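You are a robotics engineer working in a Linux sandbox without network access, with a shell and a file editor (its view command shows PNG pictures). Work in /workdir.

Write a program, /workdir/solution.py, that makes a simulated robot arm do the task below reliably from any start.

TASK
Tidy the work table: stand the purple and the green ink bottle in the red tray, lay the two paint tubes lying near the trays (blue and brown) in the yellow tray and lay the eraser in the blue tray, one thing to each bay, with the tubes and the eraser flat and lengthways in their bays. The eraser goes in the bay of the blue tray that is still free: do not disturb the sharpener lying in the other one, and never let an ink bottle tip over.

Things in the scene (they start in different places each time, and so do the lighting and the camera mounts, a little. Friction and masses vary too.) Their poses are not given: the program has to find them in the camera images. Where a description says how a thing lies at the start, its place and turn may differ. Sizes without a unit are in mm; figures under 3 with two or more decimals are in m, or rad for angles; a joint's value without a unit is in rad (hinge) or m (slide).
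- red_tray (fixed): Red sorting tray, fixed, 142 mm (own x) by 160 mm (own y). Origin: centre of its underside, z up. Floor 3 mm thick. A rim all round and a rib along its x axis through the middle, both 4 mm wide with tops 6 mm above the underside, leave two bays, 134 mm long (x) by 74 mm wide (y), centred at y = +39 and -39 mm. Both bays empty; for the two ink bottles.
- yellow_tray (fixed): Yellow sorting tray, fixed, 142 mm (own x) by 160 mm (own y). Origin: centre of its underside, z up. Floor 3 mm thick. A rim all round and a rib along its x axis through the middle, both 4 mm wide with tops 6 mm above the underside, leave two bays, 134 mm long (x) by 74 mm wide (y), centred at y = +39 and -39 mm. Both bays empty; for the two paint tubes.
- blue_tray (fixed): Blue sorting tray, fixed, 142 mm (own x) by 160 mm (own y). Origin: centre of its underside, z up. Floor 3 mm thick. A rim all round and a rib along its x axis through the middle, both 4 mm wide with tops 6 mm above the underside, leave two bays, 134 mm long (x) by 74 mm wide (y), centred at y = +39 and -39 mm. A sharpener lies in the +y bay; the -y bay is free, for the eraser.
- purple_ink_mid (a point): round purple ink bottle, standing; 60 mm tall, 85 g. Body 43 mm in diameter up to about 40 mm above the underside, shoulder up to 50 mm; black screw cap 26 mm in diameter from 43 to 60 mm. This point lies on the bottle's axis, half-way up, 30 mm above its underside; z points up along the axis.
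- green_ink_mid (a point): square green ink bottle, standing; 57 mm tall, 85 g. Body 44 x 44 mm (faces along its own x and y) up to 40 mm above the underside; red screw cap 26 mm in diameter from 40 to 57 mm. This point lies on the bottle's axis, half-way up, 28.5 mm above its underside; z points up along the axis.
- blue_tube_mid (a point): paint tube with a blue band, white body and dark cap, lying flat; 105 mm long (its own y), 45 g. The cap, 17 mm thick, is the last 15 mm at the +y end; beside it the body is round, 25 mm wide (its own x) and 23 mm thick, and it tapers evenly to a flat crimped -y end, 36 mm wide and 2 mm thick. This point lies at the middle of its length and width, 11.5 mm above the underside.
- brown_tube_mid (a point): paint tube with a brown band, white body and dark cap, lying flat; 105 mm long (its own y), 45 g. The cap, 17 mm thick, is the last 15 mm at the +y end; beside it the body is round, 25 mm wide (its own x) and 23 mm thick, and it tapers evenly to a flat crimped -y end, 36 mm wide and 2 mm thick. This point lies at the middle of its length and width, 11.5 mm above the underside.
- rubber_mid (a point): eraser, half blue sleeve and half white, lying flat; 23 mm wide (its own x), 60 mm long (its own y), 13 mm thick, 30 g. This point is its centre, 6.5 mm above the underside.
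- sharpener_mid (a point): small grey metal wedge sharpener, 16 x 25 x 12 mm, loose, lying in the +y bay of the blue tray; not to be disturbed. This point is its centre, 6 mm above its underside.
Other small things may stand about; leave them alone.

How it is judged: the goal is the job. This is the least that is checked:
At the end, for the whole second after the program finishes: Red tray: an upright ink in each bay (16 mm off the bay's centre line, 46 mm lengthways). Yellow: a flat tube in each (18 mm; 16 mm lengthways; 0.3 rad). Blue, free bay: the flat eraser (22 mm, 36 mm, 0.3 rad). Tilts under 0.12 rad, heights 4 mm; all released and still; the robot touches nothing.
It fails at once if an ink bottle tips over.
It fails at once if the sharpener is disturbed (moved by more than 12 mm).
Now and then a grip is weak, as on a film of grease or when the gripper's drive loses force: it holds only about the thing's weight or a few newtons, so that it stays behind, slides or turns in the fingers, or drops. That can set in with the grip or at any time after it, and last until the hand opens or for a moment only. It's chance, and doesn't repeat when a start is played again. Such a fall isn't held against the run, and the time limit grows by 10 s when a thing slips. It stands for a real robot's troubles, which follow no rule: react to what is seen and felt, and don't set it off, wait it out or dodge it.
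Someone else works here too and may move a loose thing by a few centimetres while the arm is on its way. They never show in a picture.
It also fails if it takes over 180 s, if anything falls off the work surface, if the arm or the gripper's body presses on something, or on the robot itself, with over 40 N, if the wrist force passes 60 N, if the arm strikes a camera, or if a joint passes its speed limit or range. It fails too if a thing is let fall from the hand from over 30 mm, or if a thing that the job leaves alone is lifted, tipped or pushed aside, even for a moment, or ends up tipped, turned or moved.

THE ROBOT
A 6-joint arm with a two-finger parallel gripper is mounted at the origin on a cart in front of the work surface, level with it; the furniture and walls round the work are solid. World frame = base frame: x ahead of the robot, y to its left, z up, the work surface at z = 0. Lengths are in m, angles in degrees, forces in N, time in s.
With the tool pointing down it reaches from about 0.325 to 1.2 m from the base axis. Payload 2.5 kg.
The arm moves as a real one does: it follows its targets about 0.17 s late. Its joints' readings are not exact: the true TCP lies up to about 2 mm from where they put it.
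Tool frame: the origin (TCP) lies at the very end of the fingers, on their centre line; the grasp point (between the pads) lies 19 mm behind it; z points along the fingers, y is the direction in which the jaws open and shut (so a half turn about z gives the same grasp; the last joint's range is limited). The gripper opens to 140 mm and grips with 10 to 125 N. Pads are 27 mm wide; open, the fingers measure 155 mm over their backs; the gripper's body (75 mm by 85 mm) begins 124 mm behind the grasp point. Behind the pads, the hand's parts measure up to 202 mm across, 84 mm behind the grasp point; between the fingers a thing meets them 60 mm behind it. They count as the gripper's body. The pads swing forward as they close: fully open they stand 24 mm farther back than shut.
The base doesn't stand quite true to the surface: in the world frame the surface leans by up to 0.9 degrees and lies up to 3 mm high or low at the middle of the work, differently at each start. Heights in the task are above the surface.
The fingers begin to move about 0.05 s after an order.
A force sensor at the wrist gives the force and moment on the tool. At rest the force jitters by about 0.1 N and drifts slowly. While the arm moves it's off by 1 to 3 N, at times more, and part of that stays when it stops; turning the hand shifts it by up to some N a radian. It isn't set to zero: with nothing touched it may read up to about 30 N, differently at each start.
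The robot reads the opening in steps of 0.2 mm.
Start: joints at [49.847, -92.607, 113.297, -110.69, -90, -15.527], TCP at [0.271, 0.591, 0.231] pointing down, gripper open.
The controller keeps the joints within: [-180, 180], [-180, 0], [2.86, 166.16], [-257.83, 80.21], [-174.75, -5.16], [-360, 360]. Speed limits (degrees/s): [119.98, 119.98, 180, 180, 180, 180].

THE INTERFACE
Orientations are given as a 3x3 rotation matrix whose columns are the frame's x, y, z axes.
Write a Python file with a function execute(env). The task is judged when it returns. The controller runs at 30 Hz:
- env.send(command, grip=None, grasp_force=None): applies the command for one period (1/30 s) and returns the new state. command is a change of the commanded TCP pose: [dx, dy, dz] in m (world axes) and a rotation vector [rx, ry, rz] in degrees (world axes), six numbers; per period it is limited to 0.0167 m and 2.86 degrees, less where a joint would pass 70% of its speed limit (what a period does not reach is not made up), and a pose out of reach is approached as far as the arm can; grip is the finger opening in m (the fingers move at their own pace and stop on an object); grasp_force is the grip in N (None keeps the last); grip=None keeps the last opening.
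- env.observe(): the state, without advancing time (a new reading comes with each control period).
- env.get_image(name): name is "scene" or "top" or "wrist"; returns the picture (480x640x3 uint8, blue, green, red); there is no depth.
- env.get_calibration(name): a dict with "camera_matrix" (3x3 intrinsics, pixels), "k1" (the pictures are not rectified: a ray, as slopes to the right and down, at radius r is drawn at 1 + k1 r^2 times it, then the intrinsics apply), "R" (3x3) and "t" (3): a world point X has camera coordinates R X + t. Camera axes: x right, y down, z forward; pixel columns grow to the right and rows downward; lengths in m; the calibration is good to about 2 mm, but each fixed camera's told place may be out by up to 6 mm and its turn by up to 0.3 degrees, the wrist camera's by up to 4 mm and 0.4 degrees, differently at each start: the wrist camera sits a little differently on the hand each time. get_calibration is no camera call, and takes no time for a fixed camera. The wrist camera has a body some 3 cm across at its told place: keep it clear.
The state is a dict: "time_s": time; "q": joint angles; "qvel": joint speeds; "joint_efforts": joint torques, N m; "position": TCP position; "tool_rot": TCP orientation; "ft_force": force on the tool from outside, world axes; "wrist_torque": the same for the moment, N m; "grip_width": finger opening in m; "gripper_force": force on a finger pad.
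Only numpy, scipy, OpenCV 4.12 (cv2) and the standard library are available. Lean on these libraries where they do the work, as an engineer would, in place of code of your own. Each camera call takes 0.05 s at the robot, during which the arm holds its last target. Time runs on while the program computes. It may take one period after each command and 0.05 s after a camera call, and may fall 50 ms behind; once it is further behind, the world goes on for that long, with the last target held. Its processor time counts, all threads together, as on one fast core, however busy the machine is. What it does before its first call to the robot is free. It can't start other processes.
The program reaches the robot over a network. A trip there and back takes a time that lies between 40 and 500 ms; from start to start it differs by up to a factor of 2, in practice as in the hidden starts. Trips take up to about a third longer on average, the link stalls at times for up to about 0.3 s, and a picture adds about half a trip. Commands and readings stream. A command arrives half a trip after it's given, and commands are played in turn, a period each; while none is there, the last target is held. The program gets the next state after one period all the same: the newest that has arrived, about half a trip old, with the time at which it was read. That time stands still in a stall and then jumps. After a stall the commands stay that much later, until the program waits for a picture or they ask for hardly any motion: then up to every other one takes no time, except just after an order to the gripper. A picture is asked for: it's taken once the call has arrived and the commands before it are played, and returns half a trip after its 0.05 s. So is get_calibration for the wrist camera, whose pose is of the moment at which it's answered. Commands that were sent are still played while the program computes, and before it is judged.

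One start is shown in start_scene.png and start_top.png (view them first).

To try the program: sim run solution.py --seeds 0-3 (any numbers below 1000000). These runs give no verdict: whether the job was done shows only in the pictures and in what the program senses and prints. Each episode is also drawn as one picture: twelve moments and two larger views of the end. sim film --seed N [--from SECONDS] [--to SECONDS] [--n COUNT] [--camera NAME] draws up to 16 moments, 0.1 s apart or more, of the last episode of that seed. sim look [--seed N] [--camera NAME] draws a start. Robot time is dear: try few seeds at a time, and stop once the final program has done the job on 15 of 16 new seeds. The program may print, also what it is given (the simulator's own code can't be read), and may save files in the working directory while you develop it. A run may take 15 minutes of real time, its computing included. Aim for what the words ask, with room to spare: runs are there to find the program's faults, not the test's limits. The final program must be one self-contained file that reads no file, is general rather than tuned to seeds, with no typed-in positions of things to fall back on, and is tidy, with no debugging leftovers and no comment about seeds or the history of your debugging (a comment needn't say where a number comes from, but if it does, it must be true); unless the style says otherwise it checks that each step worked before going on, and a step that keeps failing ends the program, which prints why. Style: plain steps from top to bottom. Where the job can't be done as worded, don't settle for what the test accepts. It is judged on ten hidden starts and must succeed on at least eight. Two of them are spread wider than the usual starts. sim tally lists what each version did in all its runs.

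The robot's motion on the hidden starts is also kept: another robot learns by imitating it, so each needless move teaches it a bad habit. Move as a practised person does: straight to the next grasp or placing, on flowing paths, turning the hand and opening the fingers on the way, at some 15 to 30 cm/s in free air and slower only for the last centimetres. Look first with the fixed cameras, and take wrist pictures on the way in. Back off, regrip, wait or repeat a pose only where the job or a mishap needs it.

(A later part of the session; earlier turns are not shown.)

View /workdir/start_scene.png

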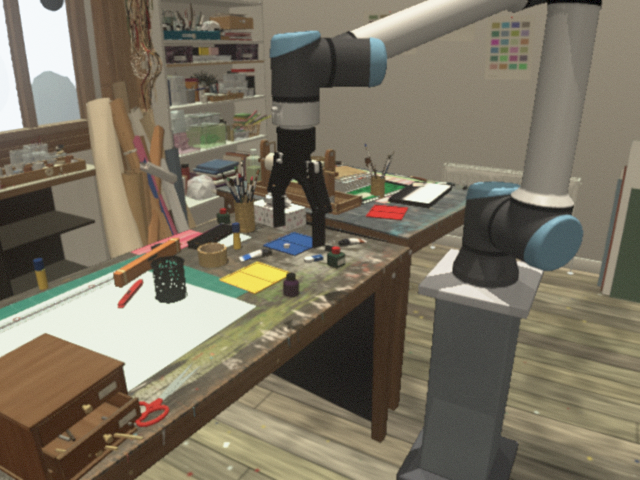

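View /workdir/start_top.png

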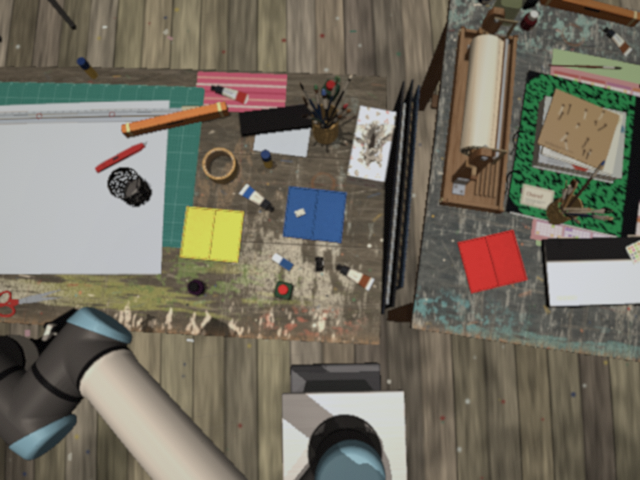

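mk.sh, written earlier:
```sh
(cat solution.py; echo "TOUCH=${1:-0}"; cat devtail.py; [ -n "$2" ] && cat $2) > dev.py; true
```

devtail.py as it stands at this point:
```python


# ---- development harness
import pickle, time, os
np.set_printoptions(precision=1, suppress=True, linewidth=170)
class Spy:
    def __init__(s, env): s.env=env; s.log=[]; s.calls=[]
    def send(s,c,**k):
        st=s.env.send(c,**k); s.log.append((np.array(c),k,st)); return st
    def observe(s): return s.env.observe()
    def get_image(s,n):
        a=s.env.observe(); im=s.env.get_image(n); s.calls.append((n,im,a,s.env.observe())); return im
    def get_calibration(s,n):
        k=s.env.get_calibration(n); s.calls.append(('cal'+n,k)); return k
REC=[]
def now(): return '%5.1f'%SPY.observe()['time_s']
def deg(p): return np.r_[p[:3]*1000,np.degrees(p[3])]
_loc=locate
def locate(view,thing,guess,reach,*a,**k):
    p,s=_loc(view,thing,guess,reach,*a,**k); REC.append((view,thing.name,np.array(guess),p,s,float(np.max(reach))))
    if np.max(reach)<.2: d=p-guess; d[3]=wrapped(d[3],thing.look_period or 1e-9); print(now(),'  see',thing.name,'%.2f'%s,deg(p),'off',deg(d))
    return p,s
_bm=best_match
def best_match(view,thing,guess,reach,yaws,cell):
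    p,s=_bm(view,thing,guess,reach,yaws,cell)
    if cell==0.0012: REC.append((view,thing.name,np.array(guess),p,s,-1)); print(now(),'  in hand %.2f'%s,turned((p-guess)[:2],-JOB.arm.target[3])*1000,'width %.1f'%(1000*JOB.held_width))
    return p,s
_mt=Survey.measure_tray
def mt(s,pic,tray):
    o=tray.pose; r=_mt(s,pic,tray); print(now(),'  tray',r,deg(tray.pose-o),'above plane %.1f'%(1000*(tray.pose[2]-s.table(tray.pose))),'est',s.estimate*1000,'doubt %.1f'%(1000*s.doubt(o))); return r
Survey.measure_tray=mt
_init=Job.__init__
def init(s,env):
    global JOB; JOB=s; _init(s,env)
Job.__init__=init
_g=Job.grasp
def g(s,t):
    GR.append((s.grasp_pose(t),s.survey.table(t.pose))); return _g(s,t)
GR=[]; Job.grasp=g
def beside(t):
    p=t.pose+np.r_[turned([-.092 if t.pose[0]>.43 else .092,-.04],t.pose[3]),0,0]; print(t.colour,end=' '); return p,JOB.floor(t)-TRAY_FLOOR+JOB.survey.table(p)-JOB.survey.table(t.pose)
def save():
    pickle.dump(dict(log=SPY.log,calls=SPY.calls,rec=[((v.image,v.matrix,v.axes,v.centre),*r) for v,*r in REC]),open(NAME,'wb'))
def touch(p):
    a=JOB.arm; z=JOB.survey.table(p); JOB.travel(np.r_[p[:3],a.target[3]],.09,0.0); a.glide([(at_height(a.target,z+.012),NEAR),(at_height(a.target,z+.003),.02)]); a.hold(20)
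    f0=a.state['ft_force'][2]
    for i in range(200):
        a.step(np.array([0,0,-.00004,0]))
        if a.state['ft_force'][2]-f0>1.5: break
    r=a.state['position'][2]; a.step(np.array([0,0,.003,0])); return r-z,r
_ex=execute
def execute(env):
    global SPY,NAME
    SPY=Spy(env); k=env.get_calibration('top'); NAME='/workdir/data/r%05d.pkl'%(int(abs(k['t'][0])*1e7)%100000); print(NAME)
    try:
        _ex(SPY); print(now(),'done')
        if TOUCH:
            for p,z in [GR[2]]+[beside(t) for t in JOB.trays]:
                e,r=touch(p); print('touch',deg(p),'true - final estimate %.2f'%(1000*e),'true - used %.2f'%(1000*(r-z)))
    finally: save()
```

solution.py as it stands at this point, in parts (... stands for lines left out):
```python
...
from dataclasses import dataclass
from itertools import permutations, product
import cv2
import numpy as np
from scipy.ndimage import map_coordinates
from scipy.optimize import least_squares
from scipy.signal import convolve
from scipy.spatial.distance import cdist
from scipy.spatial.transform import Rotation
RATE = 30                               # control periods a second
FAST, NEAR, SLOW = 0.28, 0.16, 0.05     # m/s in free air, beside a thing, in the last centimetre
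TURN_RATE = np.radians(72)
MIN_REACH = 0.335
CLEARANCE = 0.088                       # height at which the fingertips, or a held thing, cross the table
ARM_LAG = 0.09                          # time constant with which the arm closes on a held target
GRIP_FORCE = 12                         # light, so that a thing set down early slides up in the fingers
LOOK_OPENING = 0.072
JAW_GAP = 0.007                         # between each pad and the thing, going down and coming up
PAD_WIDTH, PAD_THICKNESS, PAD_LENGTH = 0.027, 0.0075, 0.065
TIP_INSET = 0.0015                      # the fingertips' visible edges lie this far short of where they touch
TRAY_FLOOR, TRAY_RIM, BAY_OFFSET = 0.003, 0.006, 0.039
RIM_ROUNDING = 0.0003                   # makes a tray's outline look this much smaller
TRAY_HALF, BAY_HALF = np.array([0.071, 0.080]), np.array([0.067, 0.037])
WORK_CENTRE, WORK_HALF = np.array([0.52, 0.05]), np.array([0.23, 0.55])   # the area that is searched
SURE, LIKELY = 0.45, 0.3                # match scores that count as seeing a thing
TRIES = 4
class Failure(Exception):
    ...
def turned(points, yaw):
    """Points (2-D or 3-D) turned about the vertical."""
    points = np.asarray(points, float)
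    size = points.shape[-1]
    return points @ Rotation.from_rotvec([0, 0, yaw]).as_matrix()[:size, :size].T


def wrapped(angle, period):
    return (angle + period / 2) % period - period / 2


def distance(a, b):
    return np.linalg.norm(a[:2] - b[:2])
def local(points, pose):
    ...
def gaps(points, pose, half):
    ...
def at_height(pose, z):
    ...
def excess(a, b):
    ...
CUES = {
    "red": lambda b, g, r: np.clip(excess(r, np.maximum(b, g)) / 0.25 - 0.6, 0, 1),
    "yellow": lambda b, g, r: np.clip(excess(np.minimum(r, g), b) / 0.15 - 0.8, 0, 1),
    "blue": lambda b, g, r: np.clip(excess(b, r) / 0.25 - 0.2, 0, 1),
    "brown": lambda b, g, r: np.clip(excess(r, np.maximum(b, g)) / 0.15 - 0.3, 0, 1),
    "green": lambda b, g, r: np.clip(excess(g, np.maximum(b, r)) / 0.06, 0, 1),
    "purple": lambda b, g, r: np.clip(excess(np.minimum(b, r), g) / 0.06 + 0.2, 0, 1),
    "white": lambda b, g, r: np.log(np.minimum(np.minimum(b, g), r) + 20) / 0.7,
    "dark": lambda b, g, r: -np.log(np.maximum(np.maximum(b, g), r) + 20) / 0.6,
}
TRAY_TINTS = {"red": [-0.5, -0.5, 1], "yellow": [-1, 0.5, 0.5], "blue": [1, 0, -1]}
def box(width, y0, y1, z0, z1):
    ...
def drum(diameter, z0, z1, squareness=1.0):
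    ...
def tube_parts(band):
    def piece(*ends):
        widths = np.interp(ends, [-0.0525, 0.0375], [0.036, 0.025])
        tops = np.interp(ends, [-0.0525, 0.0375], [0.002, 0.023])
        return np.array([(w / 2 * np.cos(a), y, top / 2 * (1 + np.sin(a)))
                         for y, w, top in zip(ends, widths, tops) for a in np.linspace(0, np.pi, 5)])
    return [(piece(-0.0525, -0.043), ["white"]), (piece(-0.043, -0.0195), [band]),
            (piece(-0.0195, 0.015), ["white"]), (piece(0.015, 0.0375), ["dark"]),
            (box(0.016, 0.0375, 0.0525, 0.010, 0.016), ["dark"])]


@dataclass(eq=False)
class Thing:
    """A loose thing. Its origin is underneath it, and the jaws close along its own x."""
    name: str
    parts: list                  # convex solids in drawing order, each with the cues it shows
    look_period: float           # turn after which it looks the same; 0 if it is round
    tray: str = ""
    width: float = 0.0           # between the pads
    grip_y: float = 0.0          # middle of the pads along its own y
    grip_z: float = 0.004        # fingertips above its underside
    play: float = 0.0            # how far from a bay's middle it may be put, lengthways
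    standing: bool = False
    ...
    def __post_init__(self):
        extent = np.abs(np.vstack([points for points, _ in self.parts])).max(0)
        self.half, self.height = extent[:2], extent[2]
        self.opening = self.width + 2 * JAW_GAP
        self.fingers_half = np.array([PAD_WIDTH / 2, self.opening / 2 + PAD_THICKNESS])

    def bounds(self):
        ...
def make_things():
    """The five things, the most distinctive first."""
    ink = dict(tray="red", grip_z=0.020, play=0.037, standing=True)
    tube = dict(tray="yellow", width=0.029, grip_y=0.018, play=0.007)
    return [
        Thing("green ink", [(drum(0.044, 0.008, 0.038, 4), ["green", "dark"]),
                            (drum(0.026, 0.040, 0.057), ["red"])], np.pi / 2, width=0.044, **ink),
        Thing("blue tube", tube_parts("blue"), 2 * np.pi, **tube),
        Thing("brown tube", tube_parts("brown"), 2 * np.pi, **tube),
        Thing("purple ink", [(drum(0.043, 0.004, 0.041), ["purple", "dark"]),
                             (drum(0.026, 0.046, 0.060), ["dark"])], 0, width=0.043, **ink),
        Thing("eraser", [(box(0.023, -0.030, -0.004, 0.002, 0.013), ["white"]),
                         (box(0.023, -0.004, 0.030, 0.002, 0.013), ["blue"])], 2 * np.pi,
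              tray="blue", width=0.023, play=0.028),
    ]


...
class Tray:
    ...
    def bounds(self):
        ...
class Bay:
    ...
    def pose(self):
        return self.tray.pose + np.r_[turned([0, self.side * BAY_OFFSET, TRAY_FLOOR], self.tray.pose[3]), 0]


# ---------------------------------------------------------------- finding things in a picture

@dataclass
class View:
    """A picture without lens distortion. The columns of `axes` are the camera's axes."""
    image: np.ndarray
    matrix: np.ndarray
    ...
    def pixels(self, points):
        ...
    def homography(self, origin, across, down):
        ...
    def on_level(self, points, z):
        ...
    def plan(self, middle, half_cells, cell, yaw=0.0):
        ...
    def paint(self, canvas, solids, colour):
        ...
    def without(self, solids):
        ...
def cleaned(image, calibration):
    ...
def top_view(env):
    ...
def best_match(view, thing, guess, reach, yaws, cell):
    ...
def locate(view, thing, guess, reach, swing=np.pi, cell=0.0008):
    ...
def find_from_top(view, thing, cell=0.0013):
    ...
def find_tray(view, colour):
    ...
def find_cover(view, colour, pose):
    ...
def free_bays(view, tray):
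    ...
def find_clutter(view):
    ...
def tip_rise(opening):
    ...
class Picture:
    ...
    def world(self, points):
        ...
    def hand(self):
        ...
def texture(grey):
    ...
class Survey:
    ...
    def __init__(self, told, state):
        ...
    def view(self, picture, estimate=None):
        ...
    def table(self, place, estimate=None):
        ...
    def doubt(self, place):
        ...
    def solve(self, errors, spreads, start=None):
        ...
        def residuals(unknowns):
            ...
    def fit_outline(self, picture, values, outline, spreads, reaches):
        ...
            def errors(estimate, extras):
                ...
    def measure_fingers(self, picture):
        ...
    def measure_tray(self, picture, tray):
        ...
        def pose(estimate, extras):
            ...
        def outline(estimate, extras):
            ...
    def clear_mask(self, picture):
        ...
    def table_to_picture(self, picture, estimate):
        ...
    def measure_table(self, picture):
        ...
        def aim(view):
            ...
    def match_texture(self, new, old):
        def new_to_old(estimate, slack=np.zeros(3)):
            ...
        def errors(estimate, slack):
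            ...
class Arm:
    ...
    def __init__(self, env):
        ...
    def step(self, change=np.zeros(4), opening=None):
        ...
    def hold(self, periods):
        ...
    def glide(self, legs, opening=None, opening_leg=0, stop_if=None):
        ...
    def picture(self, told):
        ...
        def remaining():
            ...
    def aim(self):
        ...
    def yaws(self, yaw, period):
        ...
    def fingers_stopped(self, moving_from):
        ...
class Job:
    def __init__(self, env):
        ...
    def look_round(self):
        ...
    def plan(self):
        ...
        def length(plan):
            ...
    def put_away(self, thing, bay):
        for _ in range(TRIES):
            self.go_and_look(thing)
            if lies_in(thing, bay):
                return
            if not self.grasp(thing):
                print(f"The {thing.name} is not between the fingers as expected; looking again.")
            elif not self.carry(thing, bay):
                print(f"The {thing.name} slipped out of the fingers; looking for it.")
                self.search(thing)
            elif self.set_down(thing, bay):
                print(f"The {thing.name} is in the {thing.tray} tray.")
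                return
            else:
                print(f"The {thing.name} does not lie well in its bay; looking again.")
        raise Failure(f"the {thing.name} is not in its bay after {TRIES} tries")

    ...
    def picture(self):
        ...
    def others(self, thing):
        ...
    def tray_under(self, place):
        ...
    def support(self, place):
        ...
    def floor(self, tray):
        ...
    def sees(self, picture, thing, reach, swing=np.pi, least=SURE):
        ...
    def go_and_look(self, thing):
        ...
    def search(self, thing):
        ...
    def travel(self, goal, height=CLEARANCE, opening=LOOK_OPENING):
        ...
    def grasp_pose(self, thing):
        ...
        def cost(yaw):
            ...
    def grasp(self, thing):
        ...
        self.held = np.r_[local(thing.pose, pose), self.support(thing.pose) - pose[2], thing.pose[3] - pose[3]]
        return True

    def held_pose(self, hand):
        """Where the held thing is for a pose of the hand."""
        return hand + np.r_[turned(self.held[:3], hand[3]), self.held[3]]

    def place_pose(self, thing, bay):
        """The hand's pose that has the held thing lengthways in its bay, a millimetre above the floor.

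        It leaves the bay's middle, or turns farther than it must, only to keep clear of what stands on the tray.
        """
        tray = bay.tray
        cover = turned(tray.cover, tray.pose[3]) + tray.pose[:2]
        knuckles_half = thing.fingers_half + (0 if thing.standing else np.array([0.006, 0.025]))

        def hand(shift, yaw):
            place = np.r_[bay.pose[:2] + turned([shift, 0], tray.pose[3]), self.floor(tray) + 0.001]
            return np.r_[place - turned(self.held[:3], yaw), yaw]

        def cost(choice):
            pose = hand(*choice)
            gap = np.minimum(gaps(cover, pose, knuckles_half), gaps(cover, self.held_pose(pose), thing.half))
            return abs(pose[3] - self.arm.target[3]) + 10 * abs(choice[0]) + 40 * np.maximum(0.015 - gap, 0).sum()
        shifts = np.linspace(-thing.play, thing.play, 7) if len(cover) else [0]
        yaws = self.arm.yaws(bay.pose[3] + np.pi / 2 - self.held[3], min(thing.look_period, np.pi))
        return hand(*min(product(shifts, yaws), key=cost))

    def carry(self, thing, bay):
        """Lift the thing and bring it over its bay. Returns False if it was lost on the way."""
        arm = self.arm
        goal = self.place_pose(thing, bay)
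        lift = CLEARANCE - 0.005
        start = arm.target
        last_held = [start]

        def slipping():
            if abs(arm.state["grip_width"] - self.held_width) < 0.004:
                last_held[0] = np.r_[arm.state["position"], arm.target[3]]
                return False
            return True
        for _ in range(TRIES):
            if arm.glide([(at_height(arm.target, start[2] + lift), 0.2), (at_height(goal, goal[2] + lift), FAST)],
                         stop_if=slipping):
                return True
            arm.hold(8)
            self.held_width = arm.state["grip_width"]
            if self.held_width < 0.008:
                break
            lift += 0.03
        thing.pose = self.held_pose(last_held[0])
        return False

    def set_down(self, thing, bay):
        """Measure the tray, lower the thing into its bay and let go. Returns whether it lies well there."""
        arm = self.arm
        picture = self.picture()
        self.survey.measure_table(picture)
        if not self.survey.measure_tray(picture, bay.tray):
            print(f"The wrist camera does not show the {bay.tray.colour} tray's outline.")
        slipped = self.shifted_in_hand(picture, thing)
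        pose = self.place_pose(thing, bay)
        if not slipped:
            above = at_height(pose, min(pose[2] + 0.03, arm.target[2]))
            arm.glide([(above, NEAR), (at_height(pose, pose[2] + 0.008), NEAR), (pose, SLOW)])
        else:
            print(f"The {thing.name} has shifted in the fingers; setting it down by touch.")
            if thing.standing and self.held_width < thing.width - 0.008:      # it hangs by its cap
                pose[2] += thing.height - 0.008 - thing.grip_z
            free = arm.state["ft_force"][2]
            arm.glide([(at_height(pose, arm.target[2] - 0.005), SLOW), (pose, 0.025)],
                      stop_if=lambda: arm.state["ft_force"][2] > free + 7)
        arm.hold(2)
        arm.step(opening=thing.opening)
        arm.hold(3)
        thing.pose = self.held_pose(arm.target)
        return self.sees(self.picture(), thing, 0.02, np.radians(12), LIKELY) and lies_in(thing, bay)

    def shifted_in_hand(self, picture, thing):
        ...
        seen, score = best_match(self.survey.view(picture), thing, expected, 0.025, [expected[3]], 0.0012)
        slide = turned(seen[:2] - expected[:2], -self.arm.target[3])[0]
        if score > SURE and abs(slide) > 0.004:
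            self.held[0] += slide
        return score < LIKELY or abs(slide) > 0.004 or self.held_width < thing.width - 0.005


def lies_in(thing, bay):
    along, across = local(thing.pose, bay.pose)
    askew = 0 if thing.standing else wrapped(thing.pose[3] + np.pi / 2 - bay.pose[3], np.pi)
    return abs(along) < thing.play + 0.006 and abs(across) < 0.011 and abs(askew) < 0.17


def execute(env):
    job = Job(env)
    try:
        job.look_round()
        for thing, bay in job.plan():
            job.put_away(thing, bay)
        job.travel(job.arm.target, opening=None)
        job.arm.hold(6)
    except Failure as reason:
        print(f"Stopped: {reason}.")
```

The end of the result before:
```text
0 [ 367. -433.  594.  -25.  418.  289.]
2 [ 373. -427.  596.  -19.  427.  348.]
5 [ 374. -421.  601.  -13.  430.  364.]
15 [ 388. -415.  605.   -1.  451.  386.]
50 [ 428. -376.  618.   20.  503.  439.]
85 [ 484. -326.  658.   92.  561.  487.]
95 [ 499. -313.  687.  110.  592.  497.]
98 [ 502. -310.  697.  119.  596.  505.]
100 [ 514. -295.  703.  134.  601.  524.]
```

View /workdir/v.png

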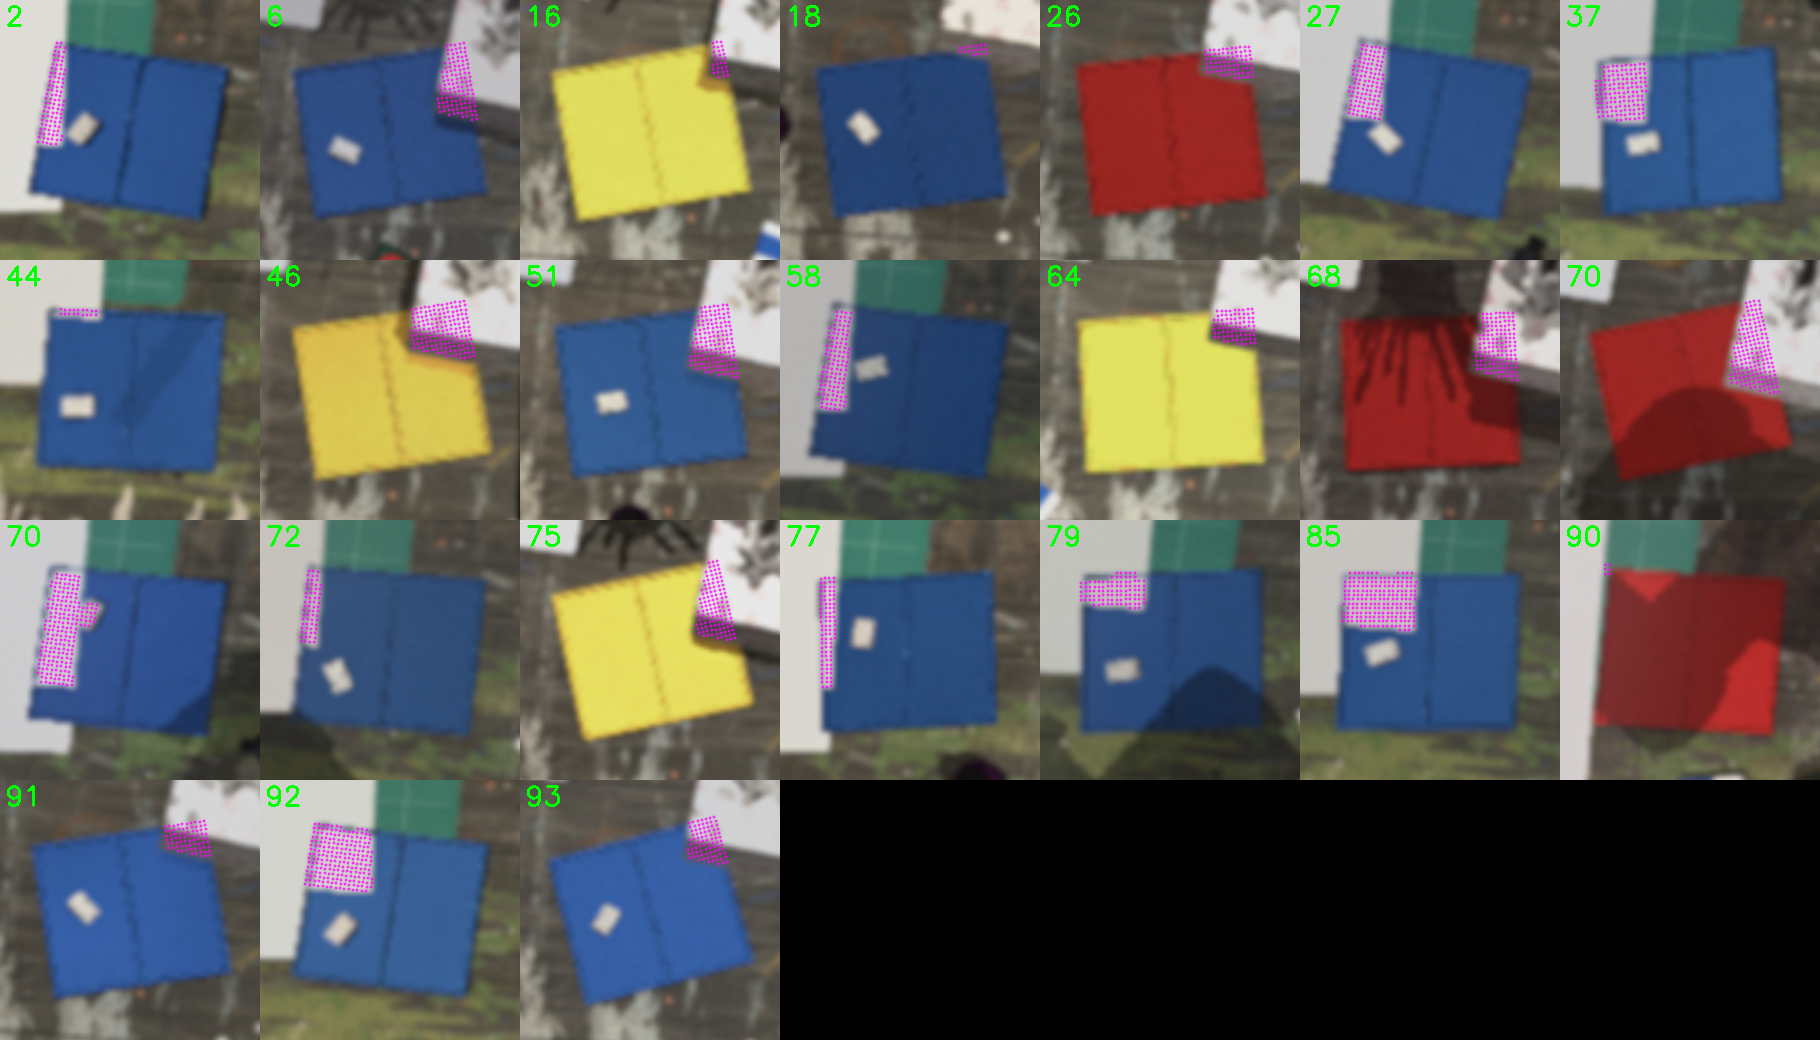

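```bash
cd /workdir; cat > ed.py <<'E'
class Ed:
    def __init__(s,f='solution.py'): s.f=f; s.s=open(f).read()
    def rep(s,a,b):
        assert s.s.count(a)==1,(s.s.count(a),a); s.s=s.s.replace(a,b)
    def between(s,a,b,new):
        i=s.s.index(a); j=s.s.index(b,i); s.s=s.s[:i]+new+s.s[j:]
    def save(s): open(s.f,'w').write(s.s)
E
python3 - <<'E'
from ed import Ed
e=Ed()
e.between("    size = points.shape[-1]","def wrapped","""    cos, sin, size = np.cos(yaw), np.sin(yaw), points.shape[-1]
    return points @ np.array([[cos, sin, 0], [-sin, cos, 0], [0, 0, 1]])[:size, :size]


""")
e.rep("    play: float = 0.0            # how far from a bay's middle it may be put, lengthways\n","    play: tuple = (0, 0)         # how far from a bay's middle it may lie, along and across\n")
e.rep("play=0.037","play=(0.046, 0.016)");e.rep("play=0.028","play=(0.036, 0.022)");e.rep("play=0.007","play=(0.016, 0.018)")
e.between("        extent = np.abs","        self.opening =","""        self.points = np.vstack([points for points, _ in self.parts])
        self.half, self.height = np.abs(self.points[:, :2]).max(0), self.points[:, 2].max()
""")
e.rep("""        return self.tray.pose + np.r_[turned([0, self.side * BAY_OFFSET, TRAY_FLOOR], self.tray.pose[3]), 0]
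""",'''        return self.tray.pose + np.r_[turned([0, self.side * BAY_OFFSET, TRAY_FLOOR], self.tray.pose[3]), 0]

    def holds(self, thing, pose, spare=0.003):
        """Whether a thing at a pose is lengthways in the bay and off its rim, with room to spare."""
        bay = self.pose
        reach = np.abs(local(turned(thing.points, pose[3]) + pose[:3], bay)).max(0)
        askew = 0 if thing.standing else wrapped(pose[3] + np.pi / 2 - bay[3], np.pi)
        return (all(np.abs(local(pose, bay)) + spare < thing.play) and all(reach + spare / 2 < BAY_HALF)
                and abs(askew) + spare / 0.05 < 0.3)
''')
e.between("def lies_in","def execute","")
e.rep("if lies_in(thing, bay):","if bay.holds(thing, thing.pose):")
e.rep("and lies_in(thing, bay)","and bay.holds(thing, thing.pose)")
e.between("    def place_pose","    def carry",'''    def choose_spot(self, thing, bay):
        """The held thing's pose in the frame of its bay: lengthways in the middle, with the least turning,
        unless that would bring it or the hand near something that stands on the tray."""
        cover = turned(bay.tray.cover, bay.pose[3]) + bay.tray.pose[:2]
        hand_half = thing.fingers_half + (0 if thing.standing else np.array([0.006, 0.025]))   # with the knuckles
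        offsets = [(0, 0, 0)]
        if gaps(cover, bay.pose, BAY_HALF).min(initial=1) < 0.005:
            along, across = np.subtract(thing.play, 0.0051)[:, None] * np.linspace(-1, 1, 5)
            offsets = product(along, across, (-0.18, 0, 0.18))
        yaws = self.arm.yaws(bay.pose[3] + np.pi / 2 - self.held[3], min(thing.look_period, np.pi))
        costs = {}
        for (x, y, twist), yaw in product(offsets, yaws[np.abs(yaws - self.arm.target[3]) <= np.pi]):
            spot = (x, y, yaw + twist + self.held[3] - bay.pose[3])
            hand = self.place_pose(bay, spot)
            pose = self.held_pose(hand)
            if bay.holds(thing, pose, 0.005):
                gap = np.minimum(gaps(cover, hand, hand_half), gaps(cover, pose, thing.half))
                costs[spot] = (abs(yaw - self.arm.target[3]) + 10 * abs(x) + 40 * abs(y) + 3 * abs(twist)
                               + (np.maximum(1 - gap / 0.015, 0) ** 3).sum())
        return min(costs, key=costs.get)

    def place_pose(self, bay, spot):
        """The hand's pose that has the held thing at a spot in a bay, a millimetre above the floor."""
        middle = bay.pose
        place = np.r_[middle[:2] + turned(spot[:2], middle[3]), self.floor(bay.tray) + 0.001]
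        yaw = middle[3] + spot[2] - self.held[3]
        return np.r_[place - turned(self.held[:3], yaw), yaw]

''')
e.rep("        goal = self.place_pose(thing, bay)\n","        self.spot = self.choose_spot(thing, bay)\n        goal = self.place_pose(bay, self.spot)\n")
e.rep("        pose = self.place_pose(thing, bay)\n","        pose = self.place_pose(bay, self.spot)\n")
e.save()
e=Ed('devtail.py')
e.rep("def save():","""_cs=Job.choose_spot
def cs(s,t,b):
    r=_cs(s,t,b)
    if r[0] or r[1]: print('   spot',np.array(r)*[1000,1000,57.3])
    return r
Job.choose_spot=cs
def save():"""); e.save()
E
sh mk.sh 0; sim run dev.py --seeds 70;  sim run dev.py --seeds 46
```

```text
seed 70: ran (45.62 s, 0.8 s of it while the program computed)
  peaks (forces smoothed over 0.04 s; joint_speed as a share of its limit): {'wrist_N': 15.49, 'joint_speed': 0.49}; upsets: ['purple_ink was moved 34 mm at 2.5 s']
  printed:
    /workdir/data/r51830.pkl
      3.5   see purple ink 0.79 [388.9 119.4   0.    0. ] off [-36.8  -2.2   0.    0. ]
      4.6   see purple ink 0.96 [389.7 118.   -1.9   0. ] off [ 0.8 -1.4  0.   0. ]
       spot [-40.9   0.   62.5]
      8.8   tray True [-0.  -6.1 -1.1  0.9] above plane 0.3 est [-0.3  3.3 -0.1  1.6 -1.4 -4.8 -2.4  8.3 12.8] doubt 0.7
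      8.8   in hand 0.62 [1.1 2.5] width 40.8
     10.1   see purple ink 0.90 [676.4 -39.5   1.8  75.9] off [-0.8  0.   0.   0. ]
    The purple ink is in the red tray.
     12.3   see green ink 0.86 [515.3 161.8  -0.9   8.6] off [ 0.  -5.2  0.  -1.3]
     15.7   tray True [ 0.3  0.1 -0.5 -0.1] above plane -0.2 est [-0.6  3.  -0.2  0.1 -0.1 -4.4 -2.8 10.5 13.4] doubt 0.4
     15.7   in hand 0.67 [0.3 1.2] width 43.5
     17.0   see green ink 0.69 [699.3  44.6   1.4  14.7] off [ 0.  -1.4  0.   1.4]
    The green ink is in the red tray.
     19.4   see blue tube 0.83 [581.3 252.3   0.1 108. ] off [ 0.  -6.   0.  -1.3]
     24.3   tray True [ 2.9 -8.6 -9.9  0.9] above plane 0.2 est [-0.5  2.8 -0.  -1.1 -0.8 -3.9 -3.5 11.1 13.5] doubt 0.5
     24.3   in hand 0.84 [-0.3  1.2] width 26.8
     25.7   see blue tube 1.27 [ 433.5 -323.6   -7.    75.7] off [ 0.  -0.8  0.   0. ]
    The blue tube is in the yellow tray.
     28.3   see eraser 0.76 [ 533.7  -13.9   -4.1 -114.7] off [ 0.  -5.2  0.   0. ]
     32.5   tray True [-0.9 -6.7  0.6 -0.2] above plane -1.8 est [-0.5  2.7 -0.1 -1.8 -0.4 -3.6 -3.6 11.3 14.1] doubt 0.3
     32.5   in hand 0.62 [ 0.2 -2.4] width 22.0
     34.2   see eraser 0.50 [559.4 400.    3.5 -88.8] off [-0.8  0.6  0.   5.4]
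    The eraser is in the blue tray.
     36.8   see brown tube 0.79 [476.3 279.9  -0.9  -1.3] off [ 0.  -8.4  0.   0. ]
     42.0   tray True [-0.4 -0.1  1.3  0.1] above plane 1.9 est [-0.5  2.7 -0.1 -1.7 -0.5 -3.4 -3.6 11.  14. ] doubt 0.3
     42.0   in hand 0.89 [-0.3  1.2] width 26.8
     43.3   see brown tube 1.28 [ 413.9 -399.4   -5.6   75.8] off [ 0.  -0.8  0.   0. ]
    The brown tube is in the yellow tray.
     44.2 done
seed 70 drawn, picture: /workdir/pics/film_8_70.png
1 run
seed 46: ran (53.09 s, 1.31 s of it while the program computed)
  peaks (forces smoothed over 0.04 s; joint_speed as a share of its limit): {'wrist_N': 36.71, 'joint_speed': 0.46}
  printed:
    /workdir/data/r59567.pkl
      3.5   see green ink 0.87 [441.7 220.9   0.  -21.8] off [-1.6  6.8  0.  -0.6]
      8.1   tray True [-3.   3.6  2.8 -0.4] above plane 0.2 est [-3.6  0.2 -1.3 -1.5 -0.5  2.7  0.1  2.1 -6.6] doubt 0.8
      8.1   in hand 0.40 [1.3 1.1] width 43.3
      9.4   see green ink 0.52 [ 372.8 -348.5    5.8    2.2] off [-0.8  0.   0.  -1.4]
    The green ink is in the red tray.
     12.2   see purple ink 1.02 [452.8 118.1  -1.5   0. ] off [-4.6  3.8  0.   0. ]
     16.7   tray True [-0.  -0.7  0.   0.1] above plane 0.3 est [-2.9 -0.2 -0.9 -3.3 -4.1  2.8 -0.7  2.3 -8.2] doubt 0.5
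     16.7   in hand 0.52 [-2.   6.1] width 40.5
     18.0   see purple ink 0.73 [ 377.7 -427.     5.8    0.1] off [-0.8  0.   0.   0. ]
    The purple ink is in the red tray.
     20.6   see eraser 0.87 [468.5 -53.7  -0.2   7.9] off [-2.2  3.   0.  -2.7]
     25.0   tray True [-1.1  7.2 -6.2 -1.3] above plane -1.6 est [-2.6  0.4 -1.  -1.2 -5.4  4.5 -1.1 -0.  -8. ] doubt 0.4
     25.0   in hand 0.63 [0. 0.] width 21.8
     26.4   see eraser 0.65 [434.9 452.6  -3.3  87.3] off [ 0.   3.4  0.  -2.7]
    The eraser is in the blue tray.
     28.4   see brown tube 0.91 [371.4 250.2  -2.6 -48. ] off [-1.6  5.2  0.   2.6]
     32.4   tray True [-1.8  2.6 -0.3 -0.5] above plane 0.2 est [-2.6  0.3 -1.  -1.6 -5.3  4.6 -1.   0.5 -7.6] doubt 0.3
     32.4   in hand 0.50 [-0.8  2.6] width 26.8
     33.7   see brown tube 1.06 [670.   30.    2.7 -83.3] off [-0.8  0.8  0.  -1.3]
    The brown tube is in the yellow tray.
     35.4   see blue tube 1.06 [664.8 140.8  -1.8  89.3] off [0.8 3.8 0.  0. ]
       spot [-10.9   6.4 100.3]
     38.7   tray True [ 0.2  0.2 -0.5 -0.1] above plane -0.0 est [-2.5  0.4 -0.9 -1.7 -5.5  5.5 -1.3  1.  -7.2] doubt 0.2
     38.7   in hand 0.79 [ 1.1 -0.4] width 27.0
     40.0   see blue tube 0.47 [660.9 -33.2   2.2 125.5] off [-9.2  9.8  0.  17.3]
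    The blue tube does not lie well in its bay; looking again.
     41.5   see blue tube 1.30 [658.7 -20.4   2.2  98.8] off [ -2.2  12.8   0.  -26.7]
       spot [-10.9   6.4 100.3]
     44.2   tray True [ 0.  -0.1  0.   0. ] above plane 0.0 est [-2.5  0.4 -0.9 -1.6 -5.6  5.8 -1.4  1.3 -7.1] doubt 0.2
     44.2   in hand 0.71 [ 1.1 -0.4] width 26.8
     45.8   see blue tube 0.60 [667.9 -40.8   2.2 109.7] off [-2.2  2.2  0.   1.4]
    The blue tube does not lie well in its bay; looking again.
     47.1   see blue tube 0.64 [667.1 -35.2   2.3 115. ] off [-0.8  5.6  0.   5.3]
    The blue tube is not between the fingers as expected; looking again.
     50.0   see blue tube 0.70 [667.9 -37.6   2.3 109.6] off [ 0.8 -2.4  0.  -5.4]
    The blue tube is not between the fingers as expected; looking again.
    Stopped: the blue tube is not in its bay after 4 tries.
     51.6 done
seed 46 drawn, picture: /workdir/pics/film_9_46.png
1 run
```

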